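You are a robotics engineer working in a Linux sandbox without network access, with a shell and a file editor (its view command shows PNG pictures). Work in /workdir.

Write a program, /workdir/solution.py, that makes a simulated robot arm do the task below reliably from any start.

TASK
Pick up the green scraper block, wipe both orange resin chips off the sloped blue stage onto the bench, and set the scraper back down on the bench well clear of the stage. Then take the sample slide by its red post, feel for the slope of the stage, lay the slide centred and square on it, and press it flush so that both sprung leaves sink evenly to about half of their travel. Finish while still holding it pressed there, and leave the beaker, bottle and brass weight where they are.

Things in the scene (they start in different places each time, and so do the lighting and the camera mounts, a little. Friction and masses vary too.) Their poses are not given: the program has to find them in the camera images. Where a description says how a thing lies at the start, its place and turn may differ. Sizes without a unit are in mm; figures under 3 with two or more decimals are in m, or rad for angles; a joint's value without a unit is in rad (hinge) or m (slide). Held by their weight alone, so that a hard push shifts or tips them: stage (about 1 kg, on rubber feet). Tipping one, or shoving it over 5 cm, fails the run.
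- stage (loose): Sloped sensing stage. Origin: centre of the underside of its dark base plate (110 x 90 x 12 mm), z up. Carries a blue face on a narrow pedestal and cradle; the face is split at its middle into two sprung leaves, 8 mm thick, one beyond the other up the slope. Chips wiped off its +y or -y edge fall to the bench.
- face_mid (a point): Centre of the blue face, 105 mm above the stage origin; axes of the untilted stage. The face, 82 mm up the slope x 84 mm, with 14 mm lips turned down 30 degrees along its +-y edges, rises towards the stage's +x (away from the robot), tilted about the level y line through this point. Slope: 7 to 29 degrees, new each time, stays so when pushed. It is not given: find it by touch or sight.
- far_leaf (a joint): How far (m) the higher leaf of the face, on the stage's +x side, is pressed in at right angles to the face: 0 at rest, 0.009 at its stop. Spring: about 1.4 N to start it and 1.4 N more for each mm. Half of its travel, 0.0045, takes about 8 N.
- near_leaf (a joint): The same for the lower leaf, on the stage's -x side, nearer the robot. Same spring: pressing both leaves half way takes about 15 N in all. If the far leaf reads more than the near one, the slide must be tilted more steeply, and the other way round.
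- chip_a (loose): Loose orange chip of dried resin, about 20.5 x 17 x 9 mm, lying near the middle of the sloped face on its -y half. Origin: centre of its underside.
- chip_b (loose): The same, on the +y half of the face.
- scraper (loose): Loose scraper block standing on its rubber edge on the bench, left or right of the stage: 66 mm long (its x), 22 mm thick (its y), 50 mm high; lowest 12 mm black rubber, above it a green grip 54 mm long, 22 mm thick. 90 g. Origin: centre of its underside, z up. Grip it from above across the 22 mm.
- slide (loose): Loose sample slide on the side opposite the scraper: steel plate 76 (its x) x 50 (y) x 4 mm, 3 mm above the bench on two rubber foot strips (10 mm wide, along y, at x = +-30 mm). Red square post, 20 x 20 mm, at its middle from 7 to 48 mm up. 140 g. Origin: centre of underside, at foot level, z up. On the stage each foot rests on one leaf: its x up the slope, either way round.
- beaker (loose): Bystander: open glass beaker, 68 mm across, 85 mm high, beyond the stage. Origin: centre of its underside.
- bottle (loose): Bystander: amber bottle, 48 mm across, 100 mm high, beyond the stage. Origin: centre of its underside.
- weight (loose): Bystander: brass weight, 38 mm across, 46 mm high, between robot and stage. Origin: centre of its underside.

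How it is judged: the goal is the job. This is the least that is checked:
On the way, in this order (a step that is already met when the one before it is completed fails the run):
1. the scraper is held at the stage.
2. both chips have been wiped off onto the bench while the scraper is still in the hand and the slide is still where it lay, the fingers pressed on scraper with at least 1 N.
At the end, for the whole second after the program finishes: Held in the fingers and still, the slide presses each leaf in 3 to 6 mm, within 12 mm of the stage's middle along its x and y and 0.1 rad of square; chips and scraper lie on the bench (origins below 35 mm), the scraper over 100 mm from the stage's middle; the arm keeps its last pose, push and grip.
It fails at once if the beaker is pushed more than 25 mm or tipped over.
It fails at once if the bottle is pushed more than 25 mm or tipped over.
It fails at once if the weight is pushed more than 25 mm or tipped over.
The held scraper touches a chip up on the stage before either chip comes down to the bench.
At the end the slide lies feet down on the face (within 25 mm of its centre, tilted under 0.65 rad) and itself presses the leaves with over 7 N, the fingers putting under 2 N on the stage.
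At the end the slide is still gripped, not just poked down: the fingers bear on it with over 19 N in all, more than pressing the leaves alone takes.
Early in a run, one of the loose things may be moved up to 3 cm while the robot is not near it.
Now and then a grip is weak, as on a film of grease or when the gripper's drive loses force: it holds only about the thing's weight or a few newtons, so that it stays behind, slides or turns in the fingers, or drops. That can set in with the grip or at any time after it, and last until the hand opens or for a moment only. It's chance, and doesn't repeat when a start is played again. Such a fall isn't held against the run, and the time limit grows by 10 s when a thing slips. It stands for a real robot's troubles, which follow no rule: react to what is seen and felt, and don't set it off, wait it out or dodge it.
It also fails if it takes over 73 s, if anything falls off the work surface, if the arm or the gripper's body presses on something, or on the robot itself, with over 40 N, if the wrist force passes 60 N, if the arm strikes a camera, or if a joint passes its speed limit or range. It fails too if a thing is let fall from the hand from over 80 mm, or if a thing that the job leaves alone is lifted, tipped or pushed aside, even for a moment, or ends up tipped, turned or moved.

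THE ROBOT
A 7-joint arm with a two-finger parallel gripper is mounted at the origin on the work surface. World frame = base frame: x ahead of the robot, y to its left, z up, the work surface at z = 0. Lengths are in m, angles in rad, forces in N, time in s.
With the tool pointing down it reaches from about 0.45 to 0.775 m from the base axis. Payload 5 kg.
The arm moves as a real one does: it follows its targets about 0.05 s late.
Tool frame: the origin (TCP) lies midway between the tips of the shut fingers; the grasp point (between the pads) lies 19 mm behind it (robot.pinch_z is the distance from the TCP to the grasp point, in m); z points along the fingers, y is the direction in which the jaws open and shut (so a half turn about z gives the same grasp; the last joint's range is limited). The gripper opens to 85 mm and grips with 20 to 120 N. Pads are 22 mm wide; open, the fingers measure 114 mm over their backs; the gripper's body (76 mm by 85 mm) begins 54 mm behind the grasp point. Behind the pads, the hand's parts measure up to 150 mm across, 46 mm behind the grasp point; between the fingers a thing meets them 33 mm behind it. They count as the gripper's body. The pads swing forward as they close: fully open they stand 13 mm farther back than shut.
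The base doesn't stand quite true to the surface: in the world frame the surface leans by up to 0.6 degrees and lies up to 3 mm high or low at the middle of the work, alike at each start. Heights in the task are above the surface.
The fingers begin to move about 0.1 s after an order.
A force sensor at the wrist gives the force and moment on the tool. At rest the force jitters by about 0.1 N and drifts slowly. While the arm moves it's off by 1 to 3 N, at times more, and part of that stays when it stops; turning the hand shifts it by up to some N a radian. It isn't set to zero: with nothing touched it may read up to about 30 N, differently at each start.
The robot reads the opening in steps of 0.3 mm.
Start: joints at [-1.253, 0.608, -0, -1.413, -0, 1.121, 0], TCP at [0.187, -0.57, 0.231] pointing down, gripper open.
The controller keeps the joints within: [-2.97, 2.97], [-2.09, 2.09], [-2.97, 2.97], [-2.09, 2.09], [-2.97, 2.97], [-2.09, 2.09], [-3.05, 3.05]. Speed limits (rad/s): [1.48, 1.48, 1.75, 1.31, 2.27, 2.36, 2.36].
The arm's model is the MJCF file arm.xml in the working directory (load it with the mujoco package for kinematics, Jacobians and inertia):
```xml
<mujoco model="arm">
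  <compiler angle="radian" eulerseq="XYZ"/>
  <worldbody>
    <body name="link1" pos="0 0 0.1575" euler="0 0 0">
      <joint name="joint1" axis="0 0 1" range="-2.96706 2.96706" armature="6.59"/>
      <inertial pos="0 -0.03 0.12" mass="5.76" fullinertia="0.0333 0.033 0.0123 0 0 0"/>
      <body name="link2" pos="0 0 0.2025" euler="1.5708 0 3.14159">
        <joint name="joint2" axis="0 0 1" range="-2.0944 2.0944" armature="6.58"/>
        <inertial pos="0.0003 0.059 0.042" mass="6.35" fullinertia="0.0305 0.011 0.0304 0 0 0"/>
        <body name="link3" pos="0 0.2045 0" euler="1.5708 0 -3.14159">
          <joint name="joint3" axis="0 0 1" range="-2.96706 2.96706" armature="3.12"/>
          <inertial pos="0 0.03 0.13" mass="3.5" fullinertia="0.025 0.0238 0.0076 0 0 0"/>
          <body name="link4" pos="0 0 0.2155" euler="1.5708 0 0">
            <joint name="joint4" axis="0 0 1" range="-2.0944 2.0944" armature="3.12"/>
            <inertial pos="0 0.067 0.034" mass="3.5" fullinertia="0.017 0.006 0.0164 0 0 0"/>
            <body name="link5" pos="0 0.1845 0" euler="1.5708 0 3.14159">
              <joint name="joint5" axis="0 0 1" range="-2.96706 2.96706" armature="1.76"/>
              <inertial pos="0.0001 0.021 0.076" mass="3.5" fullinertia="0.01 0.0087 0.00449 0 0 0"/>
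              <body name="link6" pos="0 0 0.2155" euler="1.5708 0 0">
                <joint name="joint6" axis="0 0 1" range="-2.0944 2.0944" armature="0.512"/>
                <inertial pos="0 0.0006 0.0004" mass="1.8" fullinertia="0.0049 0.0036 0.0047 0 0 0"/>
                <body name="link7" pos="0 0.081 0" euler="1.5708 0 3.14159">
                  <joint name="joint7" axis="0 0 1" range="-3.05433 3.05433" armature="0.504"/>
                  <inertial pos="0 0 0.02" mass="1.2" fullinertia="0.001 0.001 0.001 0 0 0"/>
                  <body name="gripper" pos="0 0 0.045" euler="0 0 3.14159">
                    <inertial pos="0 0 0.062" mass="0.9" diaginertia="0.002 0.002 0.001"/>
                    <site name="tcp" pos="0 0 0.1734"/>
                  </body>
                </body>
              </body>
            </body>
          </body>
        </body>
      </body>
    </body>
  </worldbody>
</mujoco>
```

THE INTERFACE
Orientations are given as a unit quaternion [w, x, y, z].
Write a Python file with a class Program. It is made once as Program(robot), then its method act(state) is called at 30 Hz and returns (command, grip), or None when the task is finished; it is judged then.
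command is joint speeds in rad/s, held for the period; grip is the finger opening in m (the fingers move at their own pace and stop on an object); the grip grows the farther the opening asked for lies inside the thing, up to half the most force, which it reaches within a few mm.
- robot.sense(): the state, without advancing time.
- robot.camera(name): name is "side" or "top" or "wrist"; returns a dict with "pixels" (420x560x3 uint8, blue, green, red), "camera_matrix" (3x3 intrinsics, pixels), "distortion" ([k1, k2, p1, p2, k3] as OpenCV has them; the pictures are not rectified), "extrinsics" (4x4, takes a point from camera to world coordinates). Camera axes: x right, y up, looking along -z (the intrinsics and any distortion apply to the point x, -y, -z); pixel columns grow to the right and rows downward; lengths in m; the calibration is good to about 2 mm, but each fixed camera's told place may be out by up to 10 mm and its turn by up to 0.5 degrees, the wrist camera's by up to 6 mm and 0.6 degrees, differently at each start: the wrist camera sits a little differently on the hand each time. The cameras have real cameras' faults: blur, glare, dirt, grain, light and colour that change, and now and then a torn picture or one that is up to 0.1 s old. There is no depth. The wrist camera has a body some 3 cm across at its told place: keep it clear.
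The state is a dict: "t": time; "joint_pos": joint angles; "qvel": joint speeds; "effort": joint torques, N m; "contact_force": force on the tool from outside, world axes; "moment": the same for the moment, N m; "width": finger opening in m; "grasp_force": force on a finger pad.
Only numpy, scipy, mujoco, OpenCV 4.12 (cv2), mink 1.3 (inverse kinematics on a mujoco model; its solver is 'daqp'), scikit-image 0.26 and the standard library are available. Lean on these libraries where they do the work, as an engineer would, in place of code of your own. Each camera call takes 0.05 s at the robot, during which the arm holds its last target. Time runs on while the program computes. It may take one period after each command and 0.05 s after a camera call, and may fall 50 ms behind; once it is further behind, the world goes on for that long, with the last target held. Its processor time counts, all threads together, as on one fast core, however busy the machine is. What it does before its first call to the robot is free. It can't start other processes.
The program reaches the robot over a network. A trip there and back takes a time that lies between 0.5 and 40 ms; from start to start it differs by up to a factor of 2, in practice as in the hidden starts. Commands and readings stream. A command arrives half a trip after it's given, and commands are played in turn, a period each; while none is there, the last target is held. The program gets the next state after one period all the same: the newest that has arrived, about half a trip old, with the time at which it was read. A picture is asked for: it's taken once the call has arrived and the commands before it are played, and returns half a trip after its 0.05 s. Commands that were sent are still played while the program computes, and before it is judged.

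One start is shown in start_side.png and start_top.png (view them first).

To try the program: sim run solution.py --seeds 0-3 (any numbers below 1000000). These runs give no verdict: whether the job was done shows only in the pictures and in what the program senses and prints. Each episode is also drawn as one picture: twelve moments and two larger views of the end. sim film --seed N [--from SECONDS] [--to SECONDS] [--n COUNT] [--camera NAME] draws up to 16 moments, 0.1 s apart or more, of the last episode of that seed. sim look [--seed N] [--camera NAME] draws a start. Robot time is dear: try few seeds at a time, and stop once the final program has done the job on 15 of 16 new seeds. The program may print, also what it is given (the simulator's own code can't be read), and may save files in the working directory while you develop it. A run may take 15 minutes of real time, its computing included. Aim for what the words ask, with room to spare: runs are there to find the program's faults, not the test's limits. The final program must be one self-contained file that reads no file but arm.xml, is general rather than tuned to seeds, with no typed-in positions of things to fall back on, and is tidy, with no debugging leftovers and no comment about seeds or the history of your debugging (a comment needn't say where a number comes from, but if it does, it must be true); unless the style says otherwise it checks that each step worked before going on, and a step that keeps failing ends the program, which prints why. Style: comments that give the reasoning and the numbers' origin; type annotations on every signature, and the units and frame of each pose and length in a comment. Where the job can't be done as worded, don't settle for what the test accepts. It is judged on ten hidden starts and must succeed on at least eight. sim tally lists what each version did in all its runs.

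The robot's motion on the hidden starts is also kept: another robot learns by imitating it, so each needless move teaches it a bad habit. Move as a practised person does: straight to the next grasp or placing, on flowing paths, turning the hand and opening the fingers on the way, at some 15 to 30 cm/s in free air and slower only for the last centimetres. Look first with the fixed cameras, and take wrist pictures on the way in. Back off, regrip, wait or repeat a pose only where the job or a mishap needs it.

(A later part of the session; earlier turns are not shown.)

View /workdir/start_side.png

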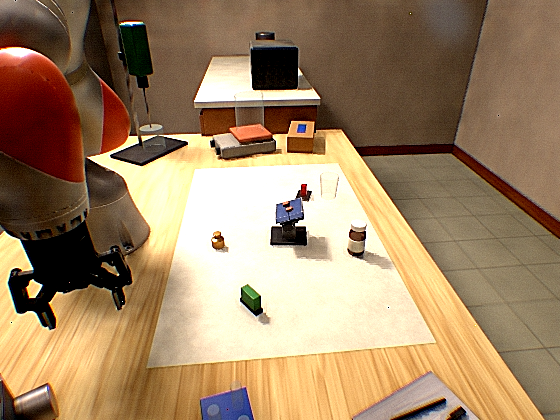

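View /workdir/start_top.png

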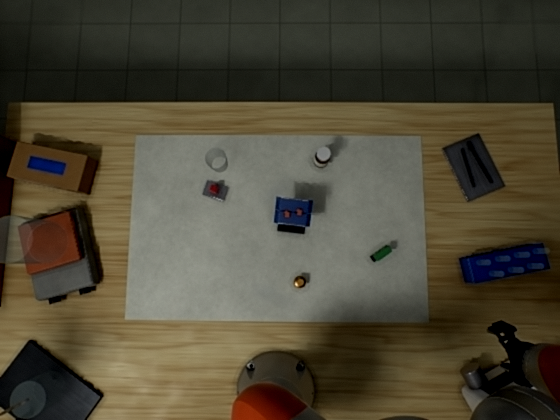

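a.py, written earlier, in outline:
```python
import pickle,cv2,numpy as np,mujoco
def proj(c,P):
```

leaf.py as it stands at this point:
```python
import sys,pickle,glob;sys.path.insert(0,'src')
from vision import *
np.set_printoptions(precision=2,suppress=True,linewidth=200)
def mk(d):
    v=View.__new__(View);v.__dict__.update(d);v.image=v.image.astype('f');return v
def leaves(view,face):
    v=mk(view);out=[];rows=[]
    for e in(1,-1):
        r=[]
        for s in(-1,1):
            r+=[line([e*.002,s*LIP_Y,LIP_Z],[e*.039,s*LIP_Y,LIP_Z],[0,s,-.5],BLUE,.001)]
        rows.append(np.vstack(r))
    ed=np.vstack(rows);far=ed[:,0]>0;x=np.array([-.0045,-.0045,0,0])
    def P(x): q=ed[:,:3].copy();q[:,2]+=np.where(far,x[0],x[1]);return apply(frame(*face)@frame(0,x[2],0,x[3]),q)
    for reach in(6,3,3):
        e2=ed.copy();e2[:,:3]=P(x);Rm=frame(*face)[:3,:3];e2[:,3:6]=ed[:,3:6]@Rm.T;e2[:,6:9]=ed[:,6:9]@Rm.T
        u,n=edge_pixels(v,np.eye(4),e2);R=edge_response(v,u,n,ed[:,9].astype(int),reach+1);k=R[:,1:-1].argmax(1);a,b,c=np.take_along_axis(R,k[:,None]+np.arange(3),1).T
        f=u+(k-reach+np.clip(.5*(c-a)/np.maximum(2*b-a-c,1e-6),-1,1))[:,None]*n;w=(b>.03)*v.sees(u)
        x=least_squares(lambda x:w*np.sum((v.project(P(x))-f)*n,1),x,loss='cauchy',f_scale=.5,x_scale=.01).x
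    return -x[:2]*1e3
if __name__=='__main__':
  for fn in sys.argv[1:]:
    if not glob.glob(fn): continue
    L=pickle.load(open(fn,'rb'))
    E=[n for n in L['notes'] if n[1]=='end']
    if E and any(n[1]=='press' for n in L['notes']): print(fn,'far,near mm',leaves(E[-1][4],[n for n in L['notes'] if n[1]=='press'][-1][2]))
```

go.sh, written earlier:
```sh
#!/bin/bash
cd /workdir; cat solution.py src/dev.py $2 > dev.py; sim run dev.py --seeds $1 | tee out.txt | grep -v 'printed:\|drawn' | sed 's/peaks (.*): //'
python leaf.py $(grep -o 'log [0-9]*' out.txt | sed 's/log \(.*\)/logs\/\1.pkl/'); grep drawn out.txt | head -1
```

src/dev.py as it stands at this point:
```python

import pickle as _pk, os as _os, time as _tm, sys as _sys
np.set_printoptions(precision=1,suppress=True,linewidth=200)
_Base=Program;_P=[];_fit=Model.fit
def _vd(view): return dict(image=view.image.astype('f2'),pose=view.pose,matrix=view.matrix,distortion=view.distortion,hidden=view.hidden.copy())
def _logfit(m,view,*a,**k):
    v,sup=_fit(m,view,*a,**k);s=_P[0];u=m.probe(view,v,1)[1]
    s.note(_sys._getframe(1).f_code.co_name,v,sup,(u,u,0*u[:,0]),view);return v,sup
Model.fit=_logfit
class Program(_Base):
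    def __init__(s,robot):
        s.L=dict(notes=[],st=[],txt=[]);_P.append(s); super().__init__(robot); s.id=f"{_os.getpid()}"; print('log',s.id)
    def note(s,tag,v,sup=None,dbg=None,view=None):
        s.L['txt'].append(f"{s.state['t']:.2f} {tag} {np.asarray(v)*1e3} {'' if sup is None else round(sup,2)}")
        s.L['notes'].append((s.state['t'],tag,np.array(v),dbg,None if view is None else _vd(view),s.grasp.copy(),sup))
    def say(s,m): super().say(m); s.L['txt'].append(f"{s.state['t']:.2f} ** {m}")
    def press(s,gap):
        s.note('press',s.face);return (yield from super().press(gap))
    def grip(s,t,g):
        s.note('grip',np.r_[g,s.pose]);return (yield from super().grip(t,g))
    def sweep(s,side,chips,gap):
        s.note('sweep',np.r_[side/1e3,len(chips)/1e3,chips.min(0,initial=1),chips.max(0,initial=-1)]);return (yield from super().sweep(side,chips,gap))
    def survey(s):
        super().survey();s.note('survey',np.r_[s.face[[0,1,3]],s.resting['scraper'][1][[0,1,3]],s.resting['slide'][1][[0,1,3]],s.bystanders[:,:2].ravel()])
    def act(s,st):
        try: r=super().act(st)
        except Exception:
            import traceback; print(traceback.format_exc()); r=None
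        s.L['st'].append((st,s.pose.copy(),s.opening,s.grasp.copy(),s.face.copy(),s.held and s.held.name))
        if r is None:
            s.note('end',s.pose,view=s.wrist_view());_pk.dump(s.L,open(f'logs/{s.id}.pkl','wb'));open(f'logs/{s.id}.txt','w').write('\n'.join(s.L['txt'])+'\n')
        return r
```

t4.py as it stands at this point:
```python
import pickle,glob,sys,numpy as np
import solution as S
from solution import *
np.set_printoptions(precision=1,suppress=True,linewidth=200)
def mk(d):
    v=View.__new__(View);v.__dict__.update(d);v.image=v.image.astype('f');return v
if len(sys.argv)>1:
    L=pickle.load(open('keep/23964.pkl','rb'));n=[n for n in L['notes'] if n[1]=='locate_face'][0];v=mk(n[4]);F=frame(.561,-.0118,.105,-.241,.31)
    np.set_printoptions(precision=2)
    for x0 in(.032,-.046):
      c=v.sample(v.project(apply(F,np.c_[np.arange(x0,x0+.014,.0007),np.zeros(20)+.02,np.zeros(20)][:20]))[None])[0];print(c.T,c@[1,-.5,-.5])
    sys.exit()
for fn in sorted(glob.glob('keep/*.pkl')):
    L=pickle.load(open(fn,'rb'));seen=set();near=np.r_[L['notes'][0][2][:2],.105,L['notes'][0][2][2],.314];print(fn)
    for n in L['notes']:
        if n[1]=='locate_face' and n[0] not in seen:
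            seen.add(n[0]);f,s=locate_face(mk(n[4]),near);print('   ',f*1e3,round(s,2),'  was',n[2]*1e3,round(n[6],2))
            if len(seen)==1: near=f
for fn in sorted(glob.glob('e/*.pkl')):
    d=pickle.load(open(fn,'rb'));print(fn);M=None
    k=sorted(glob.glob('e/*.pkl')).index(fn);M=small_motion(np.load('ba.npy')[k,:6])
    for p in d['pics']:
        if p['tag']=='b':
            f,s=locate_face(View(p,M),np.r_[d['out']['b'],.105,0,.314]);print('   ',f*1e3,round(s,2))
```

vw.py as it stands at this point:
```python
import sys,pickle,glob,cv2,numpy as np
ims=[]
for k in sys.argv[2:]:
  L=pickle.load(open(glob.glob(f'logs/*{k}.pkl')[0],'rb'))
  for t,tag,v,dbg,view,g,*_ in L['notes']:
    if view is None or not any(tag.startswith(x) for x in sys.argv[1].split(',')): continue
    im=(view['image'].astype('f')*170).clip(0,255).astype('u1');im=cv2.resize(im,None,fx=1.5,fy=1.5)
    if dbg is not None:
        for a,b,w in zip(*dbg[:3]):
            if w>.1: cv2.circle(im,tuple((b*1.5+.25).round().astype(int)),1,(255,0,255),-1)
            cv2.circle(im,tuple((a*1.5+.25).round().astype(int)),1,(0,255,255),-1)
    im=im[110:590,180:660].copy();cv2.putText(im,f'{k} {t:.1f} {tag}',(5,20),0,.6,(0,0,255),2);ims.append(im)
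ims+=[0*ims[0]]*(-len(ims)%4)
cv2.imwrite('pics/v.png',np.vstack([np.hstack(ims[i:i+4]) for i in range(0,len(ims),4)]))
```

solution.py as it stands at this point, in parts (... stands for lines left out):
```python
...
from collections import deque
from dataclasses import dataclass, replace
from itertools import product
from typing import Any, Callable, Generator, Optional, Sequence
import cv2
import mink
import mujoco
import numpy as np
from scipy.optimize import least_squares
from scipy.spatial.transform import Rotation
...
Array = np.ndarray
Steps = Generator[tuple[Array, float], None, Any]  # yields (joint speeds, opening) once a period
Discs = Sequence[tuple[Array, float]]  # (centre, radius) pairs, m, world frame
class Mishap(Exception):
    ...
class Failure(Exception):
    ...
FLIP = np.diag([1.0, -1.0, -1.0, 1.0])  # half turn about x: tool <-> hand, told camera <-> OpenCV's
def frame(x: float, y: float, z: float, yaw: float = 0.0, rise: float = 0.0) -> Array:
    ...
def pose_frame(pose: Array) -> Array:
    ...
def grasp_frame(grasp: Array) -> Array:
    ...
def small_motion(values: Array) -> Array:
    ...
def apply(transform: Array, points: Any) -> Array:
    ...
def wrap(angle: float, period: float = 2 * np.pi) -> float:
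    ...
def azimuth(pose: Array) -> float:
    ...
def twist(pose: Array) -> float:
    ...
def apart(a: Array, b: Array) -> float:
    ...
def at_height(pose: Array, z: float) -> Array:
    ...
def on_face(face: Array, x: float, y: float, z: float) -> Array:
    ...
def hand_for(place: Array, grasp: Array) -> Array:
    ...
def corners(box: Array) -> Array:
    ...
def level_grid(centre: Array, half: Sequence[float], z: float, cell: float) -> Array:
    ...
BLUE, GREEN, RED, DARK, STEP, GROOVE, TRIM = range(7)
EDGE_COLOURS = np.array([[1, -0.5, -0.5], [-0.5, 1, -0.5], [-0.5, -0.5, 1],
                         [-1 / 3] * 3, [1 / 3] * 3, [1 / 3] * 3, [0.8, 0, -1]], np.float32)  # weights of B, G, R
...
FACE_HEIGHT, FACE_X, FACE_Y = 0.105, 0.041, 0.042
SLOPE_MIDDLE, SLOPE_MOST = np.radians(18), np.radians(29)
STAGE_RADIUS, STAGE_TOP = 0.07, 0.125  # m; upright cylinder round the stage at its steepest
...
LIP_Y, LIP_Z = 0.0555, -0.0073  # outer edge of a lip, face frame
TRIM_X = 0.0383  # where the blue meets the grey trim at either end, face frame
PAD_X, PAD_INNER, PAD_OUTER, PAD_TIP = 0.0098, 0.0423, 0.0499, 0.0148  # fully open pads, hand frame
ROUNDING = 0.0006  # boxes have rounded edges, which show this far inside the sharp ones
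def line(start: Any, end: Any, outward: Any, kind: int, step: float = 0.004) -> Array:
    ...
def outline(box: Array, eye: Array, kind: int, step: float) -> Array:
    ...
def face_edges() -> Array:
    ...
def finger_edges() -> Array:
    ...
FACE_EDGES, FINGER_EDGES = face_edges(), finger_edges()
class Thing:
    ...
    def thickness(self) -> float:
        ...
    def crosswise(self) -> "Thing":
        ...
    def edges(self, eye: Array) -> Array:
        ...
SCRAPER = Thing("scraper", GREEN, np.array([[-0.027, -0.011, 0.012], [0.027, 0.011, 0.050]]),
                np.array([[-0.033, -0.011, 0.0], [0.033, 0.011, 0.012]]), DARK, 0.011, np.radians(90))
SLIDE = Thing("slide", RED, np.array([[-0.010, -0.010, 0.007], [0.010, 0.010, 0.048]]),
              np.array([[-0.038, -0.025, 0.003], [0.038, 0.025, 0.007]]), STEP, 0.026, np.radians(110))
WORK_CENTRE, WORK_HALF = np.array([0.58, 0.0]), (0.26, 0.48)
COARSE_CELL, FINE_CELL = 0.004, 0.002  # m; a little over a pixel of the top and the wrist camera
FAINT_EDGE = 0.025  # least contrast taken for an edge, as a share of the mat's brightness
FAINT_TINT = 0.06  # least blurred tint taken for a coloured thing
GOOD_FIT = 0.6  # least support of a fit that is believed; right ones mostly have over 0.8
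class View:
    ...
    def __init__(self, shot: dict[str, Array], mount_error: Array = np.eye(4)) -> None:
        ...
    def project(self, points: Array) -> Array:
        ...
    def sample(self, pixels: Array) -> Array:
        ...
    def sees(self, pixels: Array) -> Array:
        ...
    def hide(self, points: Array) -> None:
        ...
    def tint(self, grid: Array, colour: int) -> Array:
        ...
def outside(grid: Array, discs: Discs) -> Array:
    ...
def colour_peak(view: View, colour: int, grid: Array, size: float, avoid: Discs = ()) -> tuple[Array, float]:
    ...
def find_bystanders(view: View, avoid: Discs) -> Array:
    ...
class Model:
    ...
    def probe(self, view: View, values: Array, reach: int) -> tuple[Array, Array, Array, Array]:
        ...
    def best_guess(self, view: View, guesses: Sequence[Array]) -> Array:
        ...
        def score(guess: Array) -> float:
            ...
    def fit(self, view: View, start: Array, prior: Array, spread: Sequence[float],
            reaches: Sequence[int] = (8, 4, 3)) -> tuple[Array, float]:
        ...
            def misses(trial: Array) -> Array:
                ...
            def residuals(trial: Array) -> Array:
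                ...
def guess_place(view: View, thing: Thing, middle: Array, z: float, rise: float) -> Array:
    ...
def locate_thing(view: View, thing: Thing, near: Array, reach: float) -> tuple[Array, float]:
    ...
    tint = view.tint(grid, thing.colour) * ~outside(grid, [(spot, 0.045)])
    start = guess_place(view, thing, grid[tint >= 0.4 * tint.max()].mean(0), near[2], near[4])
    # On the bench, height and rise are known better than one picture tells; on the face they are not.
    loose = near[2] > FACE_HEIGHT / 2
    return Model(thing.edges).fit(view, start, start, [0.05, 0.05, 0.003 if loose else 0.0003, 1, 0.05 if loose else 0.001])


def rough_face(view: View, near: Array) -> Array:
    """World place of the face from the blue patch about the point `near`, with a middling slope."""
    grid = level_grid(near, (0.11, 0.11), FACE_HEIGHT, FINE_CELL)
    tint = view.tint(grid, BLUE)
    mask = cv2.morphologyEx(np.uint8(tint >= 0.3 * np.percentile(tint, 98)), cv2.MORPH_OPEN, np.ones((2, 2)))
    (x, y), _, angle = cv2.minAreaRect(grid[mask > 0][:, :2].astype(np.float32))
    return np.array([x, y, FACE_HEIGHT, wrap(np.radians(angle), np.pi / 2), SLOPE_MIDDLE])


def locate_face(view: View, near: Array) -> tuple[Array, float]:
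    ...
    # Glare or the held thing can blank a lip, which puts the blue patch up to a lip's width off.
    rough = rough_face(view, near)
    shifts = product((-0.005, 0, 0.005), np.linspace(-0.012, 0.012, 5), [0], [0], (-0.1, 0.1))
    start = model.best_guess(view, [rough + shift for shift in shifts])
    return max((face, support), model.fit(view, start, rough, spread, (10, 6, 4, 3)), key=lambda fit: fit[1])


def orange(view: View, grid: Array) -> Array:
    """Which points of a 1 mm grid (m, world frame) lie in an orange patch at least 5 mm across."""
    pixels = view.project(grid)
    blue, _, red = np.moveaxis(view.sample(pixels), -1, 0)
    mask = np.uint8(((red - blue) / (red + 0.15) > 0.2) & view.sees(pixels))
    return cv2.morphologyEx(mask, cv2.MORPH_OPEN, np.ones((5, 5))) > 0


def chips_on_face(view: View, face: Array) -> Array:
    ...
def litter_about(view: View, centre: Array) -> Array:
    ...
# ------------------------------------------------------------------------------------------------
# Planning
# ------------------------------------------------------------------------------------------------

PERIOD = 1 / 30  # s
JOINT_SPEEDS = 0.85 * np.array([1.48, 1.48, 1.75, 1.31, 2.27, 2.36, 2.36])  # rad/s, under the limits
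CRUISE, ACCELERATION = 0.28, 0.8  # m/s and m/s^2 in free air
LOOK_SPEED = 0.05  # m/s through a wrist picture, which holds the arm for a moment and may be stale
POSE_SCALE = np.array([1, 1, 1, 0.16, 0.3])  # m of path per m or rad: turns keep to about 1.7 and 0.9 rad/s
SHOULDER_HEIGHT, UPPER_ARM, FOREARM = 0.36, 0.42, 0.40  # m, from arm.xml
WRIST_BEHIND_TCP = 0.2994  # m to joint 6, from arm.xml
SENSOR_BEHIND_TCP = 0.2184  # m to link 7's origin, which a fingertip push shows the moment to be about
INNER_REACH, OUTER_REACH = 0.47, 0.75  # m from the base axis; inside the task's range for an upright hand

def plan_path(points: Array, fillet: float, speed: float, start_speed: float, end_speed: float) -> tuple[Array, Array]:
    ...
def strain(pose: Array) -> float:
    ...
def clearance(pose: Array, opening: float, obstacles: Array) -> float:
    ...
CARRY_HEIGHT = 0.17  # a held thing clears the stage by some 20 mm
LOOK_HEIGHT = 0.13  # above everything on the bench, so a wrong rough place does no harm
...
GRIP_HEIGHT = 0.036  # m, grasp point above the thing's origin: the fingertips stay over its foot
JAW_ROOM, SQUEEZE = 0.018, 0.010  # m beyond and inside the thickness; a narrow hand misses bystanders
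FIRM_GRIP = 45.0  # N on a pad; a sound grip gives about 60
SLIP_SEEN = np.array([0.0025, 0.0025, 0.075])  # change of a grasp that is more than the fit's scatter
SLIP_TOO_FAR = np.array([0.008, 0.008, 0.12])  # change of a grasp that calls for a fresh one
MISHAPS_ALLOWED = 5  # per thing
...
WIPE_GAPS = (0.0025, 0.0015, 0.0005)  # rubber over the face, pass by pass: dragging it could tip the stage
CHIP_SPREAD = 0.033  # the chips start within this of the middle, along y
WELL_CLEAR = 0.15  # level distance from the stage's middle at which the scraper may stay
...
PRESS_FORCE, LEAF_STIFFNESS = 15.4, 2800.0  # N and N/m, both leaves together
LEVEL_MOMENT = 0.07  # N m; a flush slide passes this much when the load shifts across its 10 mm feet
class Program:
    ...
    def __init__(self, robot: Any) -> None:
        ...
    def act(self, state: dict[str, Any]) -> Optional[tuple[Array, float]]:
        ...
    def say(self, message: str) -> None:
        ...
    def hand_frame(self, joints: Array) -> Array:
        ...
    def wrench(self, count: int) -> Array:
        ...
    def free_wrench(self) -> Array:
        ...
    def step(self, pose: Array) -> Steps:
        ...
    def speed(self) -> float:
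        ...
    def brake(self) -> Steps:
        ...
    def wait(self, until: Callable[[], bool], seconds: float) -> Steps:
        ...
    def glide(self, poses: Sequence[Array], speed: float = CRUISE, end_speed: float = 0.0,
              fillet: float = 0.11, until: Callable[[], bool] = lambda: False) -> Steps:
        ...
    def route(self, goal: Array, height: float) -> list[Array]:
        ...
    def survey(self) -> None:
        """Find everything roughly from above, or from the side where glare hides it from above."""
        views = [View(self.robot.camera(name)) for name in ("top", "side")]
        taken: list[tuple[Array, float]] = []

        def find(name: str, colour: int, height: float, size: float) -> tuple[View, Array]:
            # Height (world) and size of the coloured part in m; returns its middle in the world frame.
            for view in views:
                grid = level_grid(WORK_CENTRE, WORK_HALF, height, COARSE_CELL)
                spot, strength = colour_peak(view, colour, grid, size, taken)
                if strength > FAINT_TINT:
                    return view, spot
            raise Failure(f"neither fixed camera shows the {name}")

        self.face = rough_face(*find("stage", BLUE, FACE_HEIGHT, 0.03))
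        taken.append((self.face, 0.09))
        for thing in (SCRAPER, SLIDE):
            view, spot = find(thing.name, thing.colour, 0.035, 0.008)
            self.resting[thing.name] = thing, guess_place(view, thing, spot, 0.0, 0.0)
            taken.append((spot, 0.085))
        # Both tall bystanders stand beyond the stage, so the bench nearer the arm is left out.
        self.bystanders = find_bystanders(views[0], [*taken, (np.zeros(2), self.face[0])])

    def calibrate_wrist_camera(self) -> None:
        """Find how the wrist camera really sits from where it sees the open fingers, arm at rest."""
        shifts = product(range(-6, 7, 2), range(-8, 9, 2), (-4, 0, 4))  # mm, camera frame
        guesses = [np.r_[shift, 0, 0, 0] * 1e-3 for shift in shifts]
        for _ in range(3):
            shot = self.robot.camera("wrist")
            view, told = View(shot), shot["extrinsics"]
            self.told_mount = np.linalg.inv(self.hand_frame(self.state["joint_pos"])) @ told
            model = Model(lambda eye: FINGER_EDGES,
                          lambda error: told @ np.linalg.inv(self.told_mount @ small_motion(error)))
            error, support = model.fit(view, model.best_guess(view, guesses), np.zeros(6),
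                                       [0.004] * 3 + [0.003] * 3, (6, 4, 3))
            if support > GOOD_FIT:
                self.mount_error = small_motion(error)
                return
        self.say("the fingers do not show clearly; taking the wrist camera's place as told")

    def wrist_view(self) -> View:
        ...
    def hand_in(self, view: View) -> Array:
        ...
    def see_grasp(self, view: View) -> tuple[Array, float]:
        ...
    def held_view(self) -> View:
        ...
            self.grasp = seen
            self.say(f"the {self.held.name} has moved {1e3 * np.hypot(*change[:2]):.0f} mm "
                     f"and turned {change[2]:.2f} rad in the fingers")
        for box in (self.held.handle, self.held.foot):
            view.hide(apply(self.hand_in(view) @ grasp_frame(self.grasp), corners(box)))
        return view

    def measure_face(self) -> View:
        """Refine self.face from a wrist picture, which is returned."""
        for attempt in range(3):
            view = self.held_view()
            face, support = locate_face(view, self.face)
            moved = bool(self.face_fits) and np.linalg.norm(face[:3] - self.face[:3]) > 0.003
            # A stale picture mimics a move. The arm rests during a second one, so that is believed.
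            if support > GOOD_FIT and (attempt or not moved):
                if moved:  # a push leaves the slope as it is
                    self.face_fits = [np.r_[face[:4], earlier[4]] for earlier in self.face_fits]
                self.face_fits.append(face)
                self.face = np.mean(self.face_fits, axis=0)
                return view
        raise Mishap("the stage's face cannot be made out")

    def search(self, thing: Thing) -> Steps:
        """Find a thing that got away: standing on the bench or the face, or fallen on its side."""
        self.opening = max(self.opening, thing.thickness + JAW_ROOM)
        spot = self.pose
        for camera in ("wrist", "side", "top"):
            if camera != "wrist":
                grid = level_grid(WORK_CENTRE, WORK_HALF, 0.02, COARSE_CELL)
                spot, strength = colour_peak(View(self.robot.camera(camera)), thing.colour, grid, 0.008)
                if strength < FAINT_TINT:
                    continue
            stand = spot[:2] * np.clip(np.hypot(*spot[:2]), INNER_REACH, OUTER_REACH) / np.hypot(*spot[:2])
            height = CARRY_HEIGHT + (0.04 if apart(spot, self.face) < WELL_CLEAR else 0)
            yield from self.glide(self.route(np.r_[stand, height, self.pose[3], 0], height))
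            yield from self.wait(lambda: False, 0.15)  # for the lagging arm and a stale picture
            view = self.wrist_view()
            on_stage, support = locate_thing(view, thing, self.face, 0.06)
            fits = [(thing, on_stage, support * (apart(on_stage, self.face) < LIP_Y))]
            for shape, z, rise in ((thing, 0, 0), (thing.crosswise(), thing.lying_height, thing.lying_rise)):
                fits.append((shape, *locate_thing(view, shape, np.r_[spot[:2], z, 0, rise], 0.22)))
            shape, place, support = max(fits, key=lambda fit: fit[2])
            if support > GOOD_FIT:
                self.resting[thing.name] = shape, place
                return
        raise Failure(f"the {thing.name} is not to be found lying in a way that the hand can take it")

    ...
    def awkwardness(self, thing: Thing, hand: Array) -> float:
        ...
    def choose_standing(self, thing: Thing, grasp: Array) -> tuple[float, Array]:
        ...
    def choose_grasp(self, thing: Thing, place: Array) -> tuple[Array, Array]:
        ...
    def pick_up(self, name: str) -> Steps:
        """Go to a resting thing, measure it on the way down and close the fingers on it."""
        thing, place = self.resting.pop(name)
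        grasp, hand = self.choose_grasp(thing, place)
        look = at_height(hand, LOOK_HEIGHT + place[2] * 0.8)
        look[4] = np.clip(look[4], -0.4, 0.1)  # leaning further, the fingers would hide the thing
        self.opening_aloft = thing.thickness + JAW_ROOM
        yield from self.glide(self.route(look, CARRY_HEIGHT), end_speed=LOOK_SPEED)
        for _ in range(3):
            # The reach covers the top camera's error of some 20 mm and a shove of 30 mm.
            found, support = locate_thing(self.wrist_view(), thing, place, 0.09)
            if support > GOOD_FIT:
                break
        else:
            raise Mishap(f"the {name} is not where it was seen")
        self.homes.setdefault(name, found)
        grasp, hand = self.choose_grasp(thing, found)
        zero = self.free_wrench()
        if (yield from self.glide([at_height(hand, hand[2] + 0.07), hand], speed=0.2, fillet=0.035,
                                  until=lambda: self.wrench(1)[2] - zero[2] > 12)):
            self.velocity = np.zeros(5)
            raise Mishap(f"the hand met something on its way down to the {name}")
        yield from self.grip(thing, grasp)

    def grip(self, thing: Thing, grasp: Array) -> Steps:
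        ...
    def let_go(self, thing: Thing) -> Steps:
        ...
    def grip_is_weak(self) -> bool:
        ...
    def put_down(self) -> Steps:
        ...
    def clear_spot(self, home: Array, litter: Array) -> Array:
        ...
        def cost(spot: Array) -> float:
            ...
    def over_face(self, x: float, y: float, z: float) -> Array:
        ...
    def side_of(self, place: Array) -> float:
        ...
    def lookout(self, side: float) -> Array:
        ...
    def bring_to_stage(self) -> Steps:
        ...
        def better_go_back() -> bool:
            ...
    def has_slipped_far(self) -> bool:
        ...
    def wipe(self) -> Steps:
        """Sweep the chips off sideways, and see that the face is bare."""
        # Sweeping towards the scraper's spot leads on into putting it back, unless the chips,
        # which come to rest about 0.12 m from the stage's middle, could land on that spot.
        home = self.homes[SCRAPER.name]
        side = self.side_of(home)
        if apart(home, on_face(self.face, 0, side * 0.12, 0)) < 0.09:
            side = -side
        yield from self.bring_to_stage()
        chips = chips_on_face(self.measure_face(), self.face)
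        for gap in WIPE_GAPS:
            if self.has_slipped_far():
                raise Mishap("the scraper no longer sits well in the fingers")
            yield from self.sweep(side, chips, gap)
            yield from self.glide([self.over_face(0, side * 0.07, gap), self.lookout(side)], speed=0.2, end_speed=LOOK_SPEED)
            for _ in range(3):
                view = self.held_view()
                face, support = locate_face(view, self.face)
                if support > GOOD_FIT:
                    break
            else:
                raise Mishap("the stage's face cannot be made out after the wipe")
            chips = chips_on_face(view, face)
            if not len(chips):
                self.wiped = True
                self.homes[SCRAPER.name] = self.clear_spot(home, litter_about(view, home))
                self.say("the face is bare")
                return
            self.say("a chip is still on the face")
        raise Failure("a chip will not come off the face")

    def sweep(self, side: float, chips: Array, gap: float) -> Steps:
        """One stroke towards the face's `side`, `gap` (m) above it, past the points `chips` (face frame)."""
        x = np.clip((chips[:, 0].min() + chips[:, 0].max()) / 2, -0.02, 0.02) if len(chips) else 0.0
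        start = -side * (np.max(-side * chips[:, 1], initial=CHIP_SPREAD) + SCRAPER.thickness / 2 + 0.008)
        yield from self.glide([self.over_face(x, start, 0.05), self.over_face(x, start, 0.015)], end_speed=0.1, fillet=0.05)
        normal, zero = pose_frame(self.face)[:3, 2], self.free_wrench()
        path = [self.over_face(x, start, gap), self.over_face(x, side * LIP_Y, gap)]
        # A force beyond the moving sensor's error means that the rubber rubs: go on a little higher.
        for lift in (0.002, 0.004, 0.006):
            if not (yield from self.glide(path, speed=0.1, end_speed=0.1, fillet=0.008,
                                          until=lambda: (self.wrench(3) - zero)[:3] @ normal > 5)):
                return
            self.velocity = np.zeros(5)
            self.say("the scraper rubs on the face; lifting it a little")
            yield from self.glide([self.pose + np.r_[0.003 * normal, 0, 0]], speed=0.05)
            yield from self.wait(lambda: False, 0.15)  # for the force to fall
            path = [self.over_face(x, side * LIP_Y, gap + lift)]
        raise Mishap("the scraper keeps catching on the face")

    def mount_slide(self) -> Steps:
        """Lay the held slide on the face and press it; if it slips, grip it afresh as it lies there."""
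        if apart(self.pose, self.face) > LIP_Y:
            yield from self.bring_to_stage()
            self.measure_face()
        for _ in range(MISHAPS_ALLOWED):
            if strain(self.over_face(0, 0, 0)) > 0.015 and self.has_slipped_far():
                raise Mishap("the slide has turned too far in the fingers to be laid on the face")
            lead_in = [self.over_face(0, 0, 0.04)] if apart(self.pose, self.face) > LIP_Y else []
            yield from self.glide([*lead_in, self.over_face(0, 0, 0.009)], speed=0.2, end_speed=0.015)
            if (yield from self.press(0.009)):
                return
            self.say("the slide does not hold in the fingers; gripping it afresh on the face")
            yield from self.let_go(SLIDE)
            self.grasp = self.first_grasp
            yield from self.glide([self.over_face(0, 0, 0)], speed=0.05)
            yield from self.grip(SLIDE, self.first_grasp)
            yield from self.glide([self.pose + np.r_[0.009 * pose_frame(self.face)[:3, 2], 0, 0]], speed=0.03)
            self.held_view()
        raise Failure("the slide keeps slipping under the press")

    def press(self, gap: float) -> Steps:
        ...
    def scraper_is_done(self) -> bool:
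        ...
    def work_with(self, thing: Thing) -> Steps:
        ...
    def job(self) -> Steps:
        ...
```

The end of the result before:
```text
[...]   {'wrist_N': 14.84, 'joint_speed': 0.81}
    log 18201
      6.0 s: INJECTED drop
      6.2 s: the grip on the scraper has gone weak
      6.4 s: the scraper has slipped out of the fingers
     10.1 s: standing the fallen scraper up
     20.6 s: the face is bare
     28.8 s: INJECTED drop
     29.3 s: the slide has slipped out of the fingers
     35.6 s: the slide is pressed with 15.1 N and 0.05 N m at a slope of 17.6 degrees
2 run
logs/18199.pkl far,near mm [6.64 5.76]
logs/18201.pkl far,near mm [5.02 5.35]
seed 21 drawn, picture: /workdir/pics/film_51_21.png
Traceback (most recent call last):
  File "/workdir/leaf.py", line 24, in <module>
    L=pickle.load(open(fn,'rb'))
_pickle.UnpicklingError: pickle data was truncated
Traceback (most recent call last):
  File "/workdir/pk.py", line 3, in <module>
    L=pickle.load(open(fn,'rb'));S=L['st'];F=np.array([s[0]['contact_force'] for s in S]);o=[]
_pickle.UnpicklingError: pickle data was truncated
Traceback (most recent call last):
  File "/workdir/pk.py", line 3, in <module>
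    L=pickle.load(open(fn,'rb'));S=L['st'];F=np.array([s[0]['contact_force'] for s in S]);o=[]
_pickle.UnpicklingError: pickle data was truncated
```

```bash
cd /workdir; python - <<'E'
s=open('src/dev.py').read()
s=s.replace("def _vd(view): return dict(image=view.image.astype('f2'),pose=view.pose,matrix=view.matrix,distortion=view.distortion,hidden=view.hidden.copy())",
"def _vd(view):\n    if not hasattr(view,'_i'): view._i=cv2.convertScaleAbs(view.image,alpha=140)\n    return dict(image=view._i,pose=view.pose,matrix=view.matrix,distortion=view.distortion,hidden=view.hidden)")
s=s.replace("_pk.dump(s.L,open(f'logs/{s.id}.pkl','wb'));open(f'logs/{s.id}.txt','w').write('\\n'.join(s.L['txt'])+'\\n')","open(f'logs/{s.id}.txt','w').write('\\n'.join(s.L['txt'])+'\\n');_pk.dump(s.L,open(f'logs/{s.id}.pkl','wb'))")
open('src/dev.py','w').write(s)
for f in('leaf.py','t4.py'):
    s=open(f).read().replace("v.image=v.image.astype('f')","v.image=v.image.astype('f')/(140 if v.image.dtype==np.uint8 else 1)");open(f,'w').write(s)
s=open('vw.py').read().replace("*170)","*(170/140 if view['image'].dtype==np.uint8 else 170))").replace("im=im[110:590,180:660].copy()","im=cv2.resize(im,(560,420),interpolation=cv2.INTER_AREA) if FULL else im[110:590,180:660].copy()").replace("ims=[]","import os;FULL=os.environ.get('FULL');ims=[]").replace("ims+=","ims=ims[:16];ims+=");open('vw.py','w').write(s)
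E
rm logs/*; ./go.sh 17; head -22 logs/*.txt; FULL=1 python vw.py locate_face $(ls logs | head -1 | cut -d. -f1)
```

View /workdir/pics/v.png

```text
seed 17: ran (33.04 s)
  {'wrist_N': 5.05, 'joint_speed': 0.34}
    log 21276
      3.6 s: the grip on the scraper has gone weak
      8.1 s: the stage's face cannot be made out
     14.0 s: the stage's face cannot be made out
     19.8 s: the stage's face cannot be made out
     25.7 s: the stage's face cannot be made out
     31.5 s: the stage's face cannot be made out
     31.5 s: giving up: too many mishaps with the scraper
1 run
seed 17 drawn, picture: /workdir/pics/film_52_17.png
0.00 survey [ 589.1  -13.7  -65.1  440.  -284.   390.   532.   188.  1430.   652.   136.   732.  -100.   628.   -96. ] 
0.00 calibrate_wrist_camera [ 1.1 -1.6 -6.3 -0.2  1.2  3.8] 0.97
2.23 locate_thing [ 446.3 -292.7    0.1  267.1    0.1] 1.0
3.04 grip [   6.3  -16.8  174.5  443.1 -293.6   17.7  267.1 -174.4] 
3.61 ** the grip on the scraper has gone weak
3.94 see_grasp [  6.1 -16.2 166.1] 1.0
3.94 see_grasp [  6.3 -16.1 174.5] 1.0
4.77 put_down [ 446.  -292.6    0.5  267.4   -8.2] 0.99
5.48 locate_thing [ 446.1 -292.6    0.2  261.9    0. ] 1.0
6.27 grip [   6.3  -16.8  174.5  443.  -293.5   17.7  261.9 -174.5] 
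8.13 see_grasp [  6.7 -15.7 182.5] 1.0
8.13 see_grasp [  6.5 -15.9 174.5] 1.0
8.13 locate_face [ 592.9  -15.7  105.1  185.2 -264.4] 0.15
8.13 locate_face [ 609.2   21.6  105.1 -116.6  229.8] 0.24
8.13 see_grasp [  6.8 -15.6 188.1] 1.0
8.13 see_grasp [  6.5 -15.8 174.5] 1.0
8.13 locate_face [ 593.5  -15.   105.1  207.1 -343.7] 0.18
8.13 locate_face [ 611.2   20.5  105.1 -159.5  158.3] 0.24
8.13 see_grasp [  6.9 -15.5 185.6] 1.0
8.13 see_grasp [  6.6 -15.7 174.5] 1.0
8.13 locate_face [ 605.5  -15.1  105.3 -101.9  199.5] 0.39
8.13 locate_face [ 611.1   20.8  105.1 -162.7  160.9] 0.21
```

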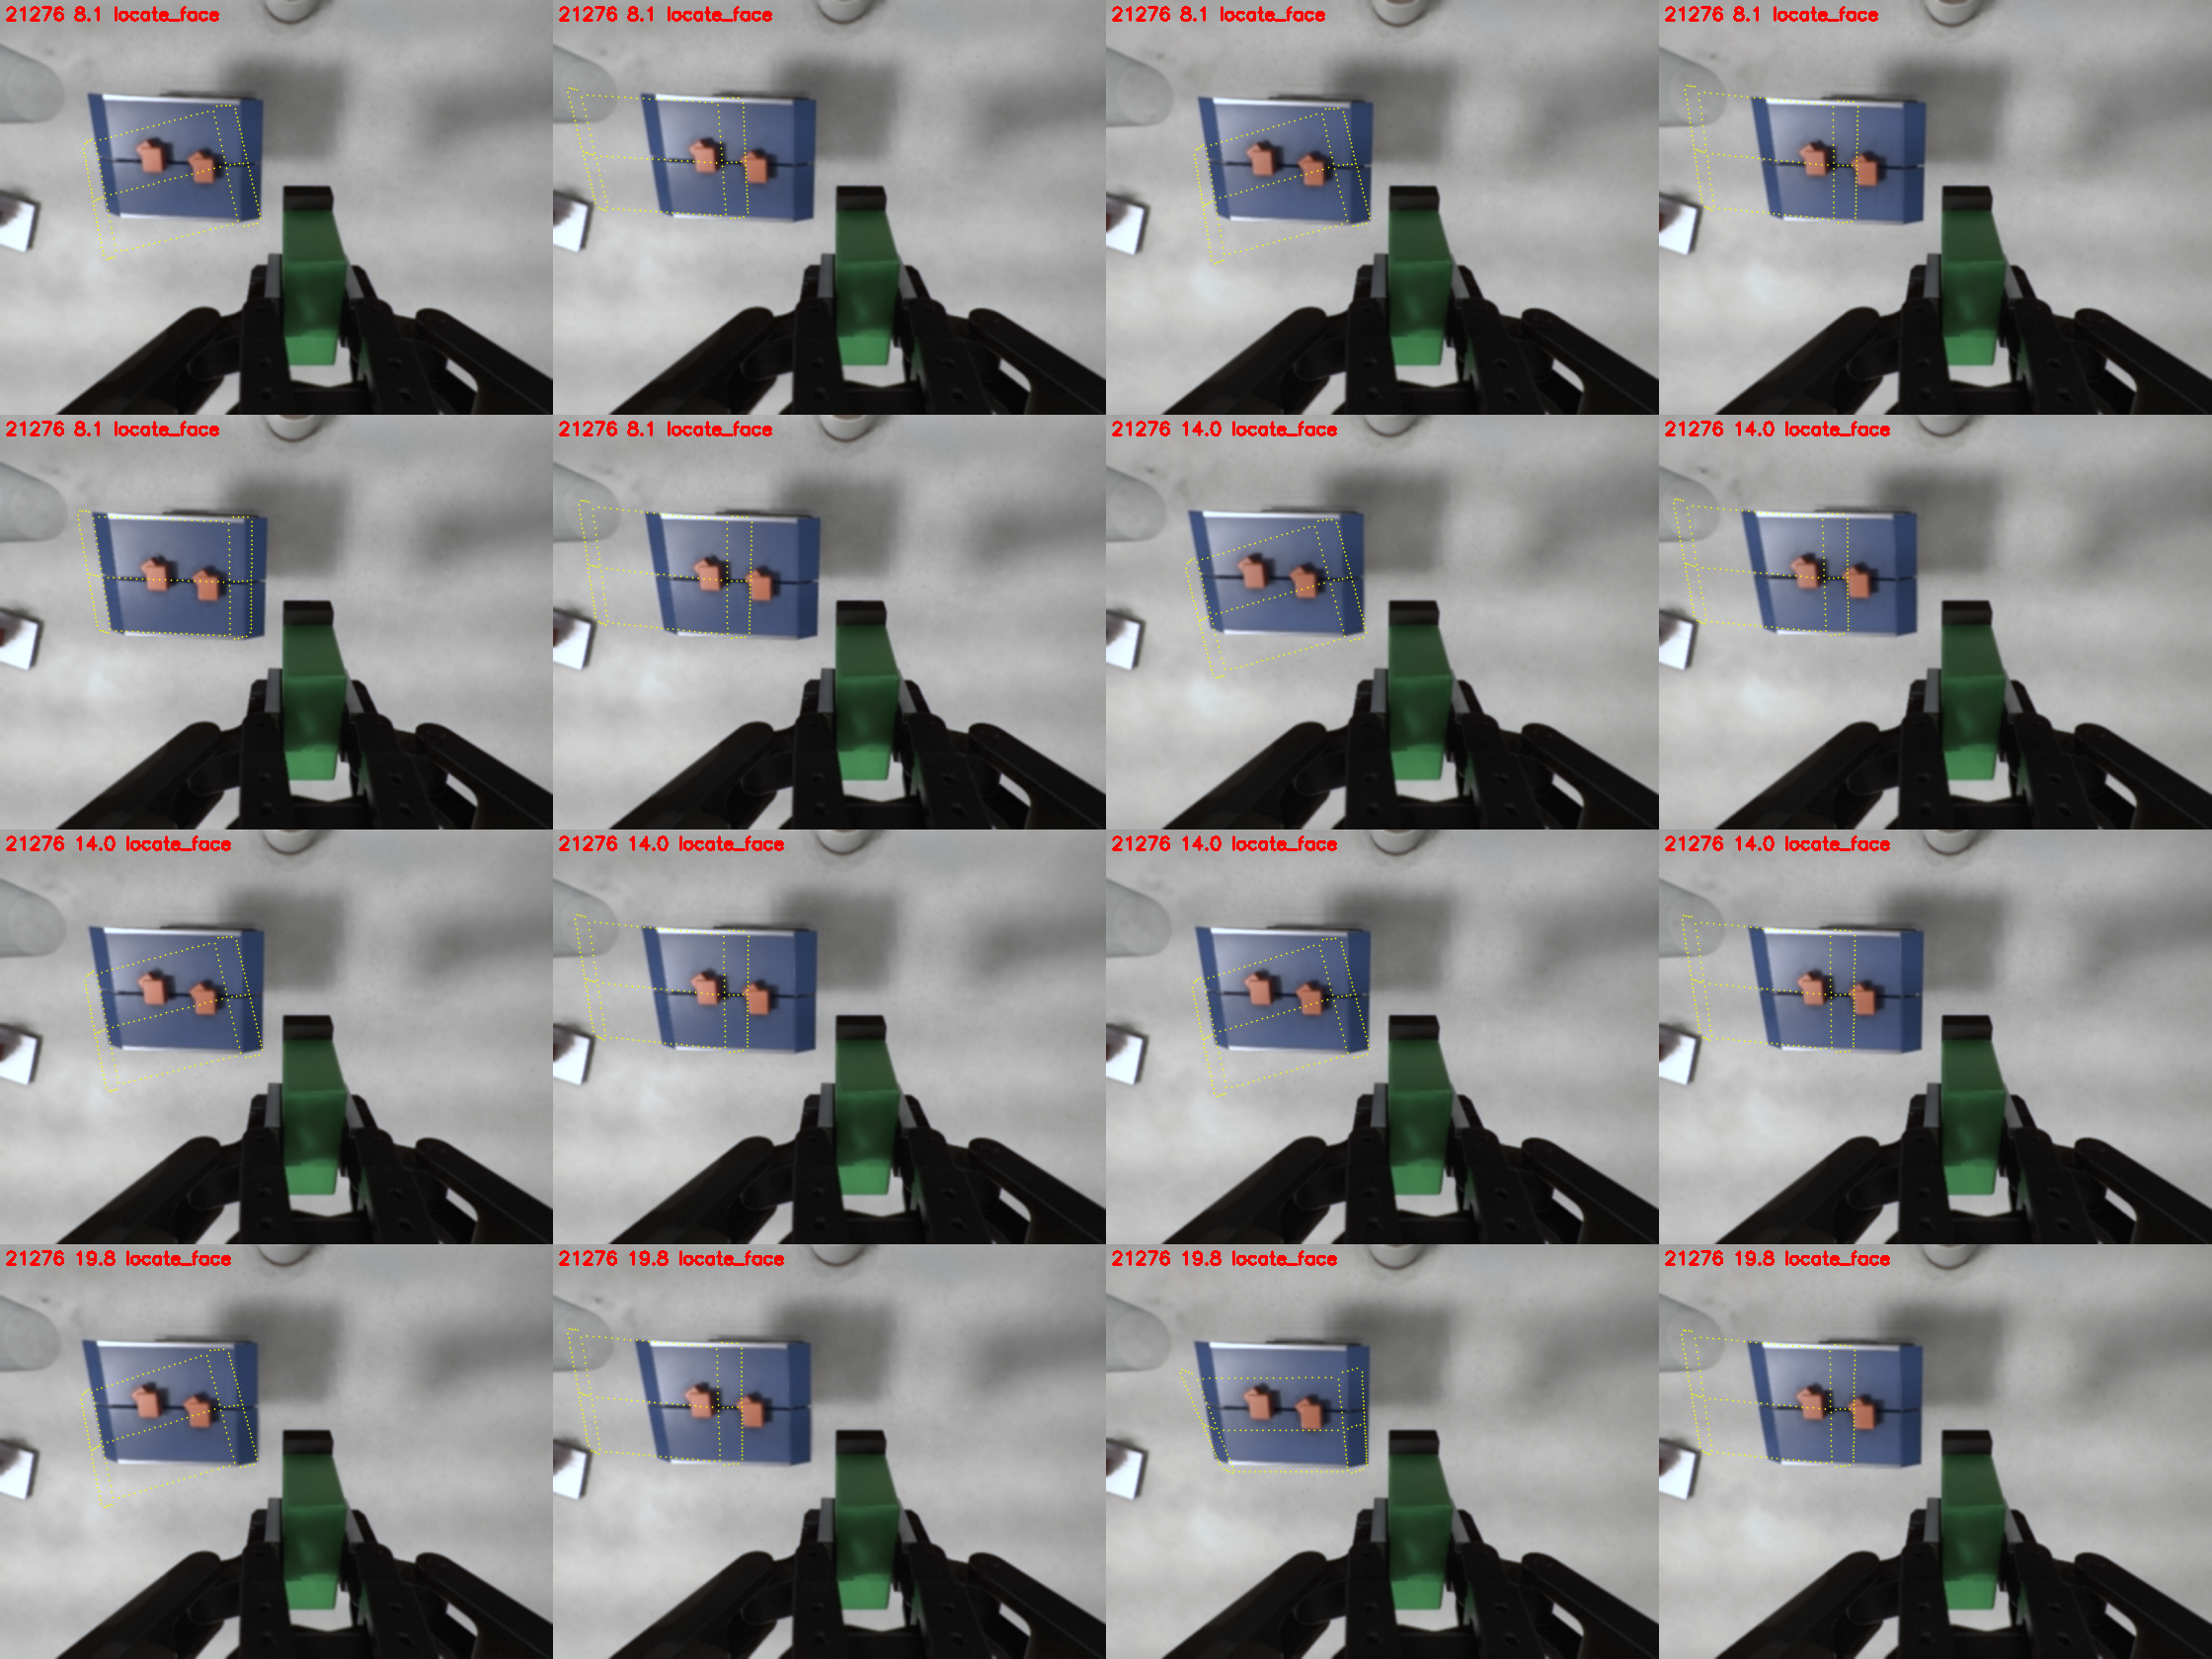

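```bash
cd /workdir; cp logs/*.pkl keep/; python - <<'E'
s=open('solution.py').read()
def rep(a,b):
    global s
    assert s.count(a)==1,a
    s=s.replace(a,b)
a=s.index("def rough_face");b=s.index("def orange")
s=s[:a]+'''def rough_faces(view: View, near: Array) -> list[Array]:
    """Two world places for the face, with a middling slope, from the blue about the point `near`.

    The first spans the largest blue patch, as steel and glass glint bluish too. The second spans
    all the large ones, as glare can blank the face between its lips.
    """
    grid = level_grid(near, (0.11, 0.11), FACE_HEIGHT, FINE_CELL)
    tint = view.tint(grid, BLUE)
    mask = cv2.morphologyEx(np.uint8(tint >= 0.3 * np.percentile(tint, 98)), cv2.MORPH_OPEN, np.ones((2, 2)))
    _, labels = cv2.connectedComponents(cv2.dilate(mask, np.ones((4, 4))))  # bridges the split
    blueness = np.bincount(labels.ravel(), (tint * mask).ravel())
    places = []
    for share in (1.0, 0.15):
        patch = (blueness[labels] >= share * blueness.max()) & (mask > 0)
        (x, y), _, angle = cv2.minAreaRect(grid[patch][:, :2].astype(np.float32))
        places.append(np.array([x, y, FACE_HEIGHT, wrap(np.radians(angle), np.pi / 2), SLOPE_MIDDLE]))
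    return places


def locate_face(view: View, near: Array) -> tuple[Array, float]:
    """World place (rise = slope) and support of the face, which is expected at the place `near`."""
    model, spread = Model(lambda eye: FACE_EDGES), [0.05, 0.05, 0.0008, 1, 0.5]
    best = model.fit(view, near, at_height(near, FACE_HEIGHT), spread)
    # Glare or the held thing can blank a lip, which puts the blue patch up to a lip's width off.
    shifts = list(product((-0.005, 0, 0.005), np.linspace(-0.012, 0.012, 5), [0], [0], (-0.1, 0.1)))
    for rough in rough_faces(view, near):
        if best[1] < 0.8:
            start = model.best_guess(view, [rough + shift for shift in shifts])
            best = max(best, model.fit(view, start, rough, spread, (10, 6, 4, 3)), key=lambda fit: fit[1])
    return best


'''+s[b:]
rep('''rough_face(*find("stage", BLUE, FACE_HEIGHT, 0.03))''','''rough_faces(*find("stage", BLUE, FACE_HEIGHT, 0.03))[1]''')
a=s.index("    def measure_face");b=s.index("    def search")
s=s[:a]+'''    def sight_face(self) -> Steps:
        """From a lookout, return a wrist picture and the world place of the face in it."""
        side = self.side_of(self.pose)
        for attempt in range(4):
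            if attempt > 1:  # glare or dirt on the lens will spoil the view from here again
                yield from self.glide([self.over_face(0, side * (0.05 if attempt == 2 else -0.08), 0.1)])
                yield from self.wait(lambda: False, SETTLE)
            view = self.held_view()
            face, support = locate_face(view, self.face)
            # A stale picture mimics a move. The arm rests during a second one, so that is believed.
            if support > GOOD_FIT and (attempt or not self.has_moved(face)):
                return view, face
        raise Mishap("the stage's face cannot be made out")

    def has_moved(self, face: Array) -> bool:
        """Whether a world place of the face is at odds with the earlier close sightings."""
        return bool(self.face_fits) and np.linalg.norm(face[:3] - self.face[:3]) > 0.004

    def measure_face(self) -> Steps:
        """Refine self.face from a lookout; return the picture."""
        view, face = yield from self.sight_face()
        if self.has_moved(face):  # a push leaves the slope as it is
            self.face_fits = [np.r_[face[:4], earlier[4]] for earlier in self.face_fits]
        self.face_fits.append(face)
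        self.face = np.mean(self.face_fits, axis=0)
        return view

'''+s[b:]
rep("chips = chips_on_face(self.measure_face(), self.face)","view = yield from self.measure_face()\n        chips = chips_on_face(view, self.face)")
rep("            self.measure_face()\n","            yield from self.measure_face()\n")
a=s.index("            for _ in range(3):\n                view = self.held_view()");b=s.index("            chips = chips_on_face(view, face)")
s=s[:a]+"            view, face = yield from self.sight_face()\n"+s[b:]
rep("self.wait(lambda: False, 0.15)  # for the lagging arm and a stale picture","self.wait(lambda: False, SETTLE)")
rep("self.wait(lambda: False, 0.15)  # for the force to fall","self.wait(lambda: False, SETTLE)")
rep("LOOK_SPEED = 0.05","SETTLE = 0.15  # s; the arm's lag and the age of a stale picture\nLOOK_SPEED = 0.05")
open('solution.py','w').write(s)
E
cat > t5.py <<'E'
import pickle,glob,sys,numpy as np,time
from solution import *
from leaf import mk as mk0
np.set_printoptions(precision=1,suppress=True,linewidth=200)
def mk(d):
    v=View.__new__(View);v.__dict__.update(d);v.image=v.image.astype('f')/(140 if v.image.dtype==np.uint8 else 1);return v
rng=np.random.default_rng(0);N=B=0;T=[]
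for fn in sorted(glob.glob(sys.argv[1])):
    L=pickle.load(open(fn,'rb'));seen=set();sv=L['notes'][0][2]
    for n in L['notes']:
        if n[1] in('locate_face','locate_thing') and (n[0],n[1]) not in seen:
            seen.add((n[0],n[1]));v=mk(n[4]);R=[]
            for k in range(6):
                t=time.process_time()
                if n[1]=='locate_face': f,s=locate_face(v,np.r_[sv[:2]+rng.uniform(-.03,.03,2),.105,sv[2]+rng.uniform(-.1,.1),.314])
                else:
                    if n[2][4]>.1 or n[6]<.6: break
                    c=np.r_[n[2][:2]+rng.uniform(-.04,.04,2),0,0,0];f,s=max((locate_thing(v,th,c,.09) for th in(SCRAPER,SLIDE)),key=lambda a:a[1]);f[3]%=np.pi
                R.append(np.r_[f,s]);T.append(time.process_time()-t)
            if not R: continue
            R=np.array(R);sp=np.ptp(R,axis=0);N+=1
            if R[:,5].min()<.72 or sp[:3].max()>.002 or sp[3:5].max()>.025: B+=1;print(fn,round(n[0],1),n[1],np.median(R,0)*1e3,'spread',sp*1e3)
print(N,B,np.percentile(T,[50,95]))
E
python t5.py 'keep/*.pkl'
```

```text
keep/21276.pkl 8.1 locate_face [ 604.4  -23.6  104.8 -104.3  214.8  685.1] spread [0.  0.  0.  0.4 0.6 5.5]
keep/22575.pkl 5.7 locate_face [514.8 -14.5 105.  197.7 452.2 549.6] spread [  1.6   8.5   0.1   1.2   4.9 403.1]
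53 2 [0.  0.1]
```

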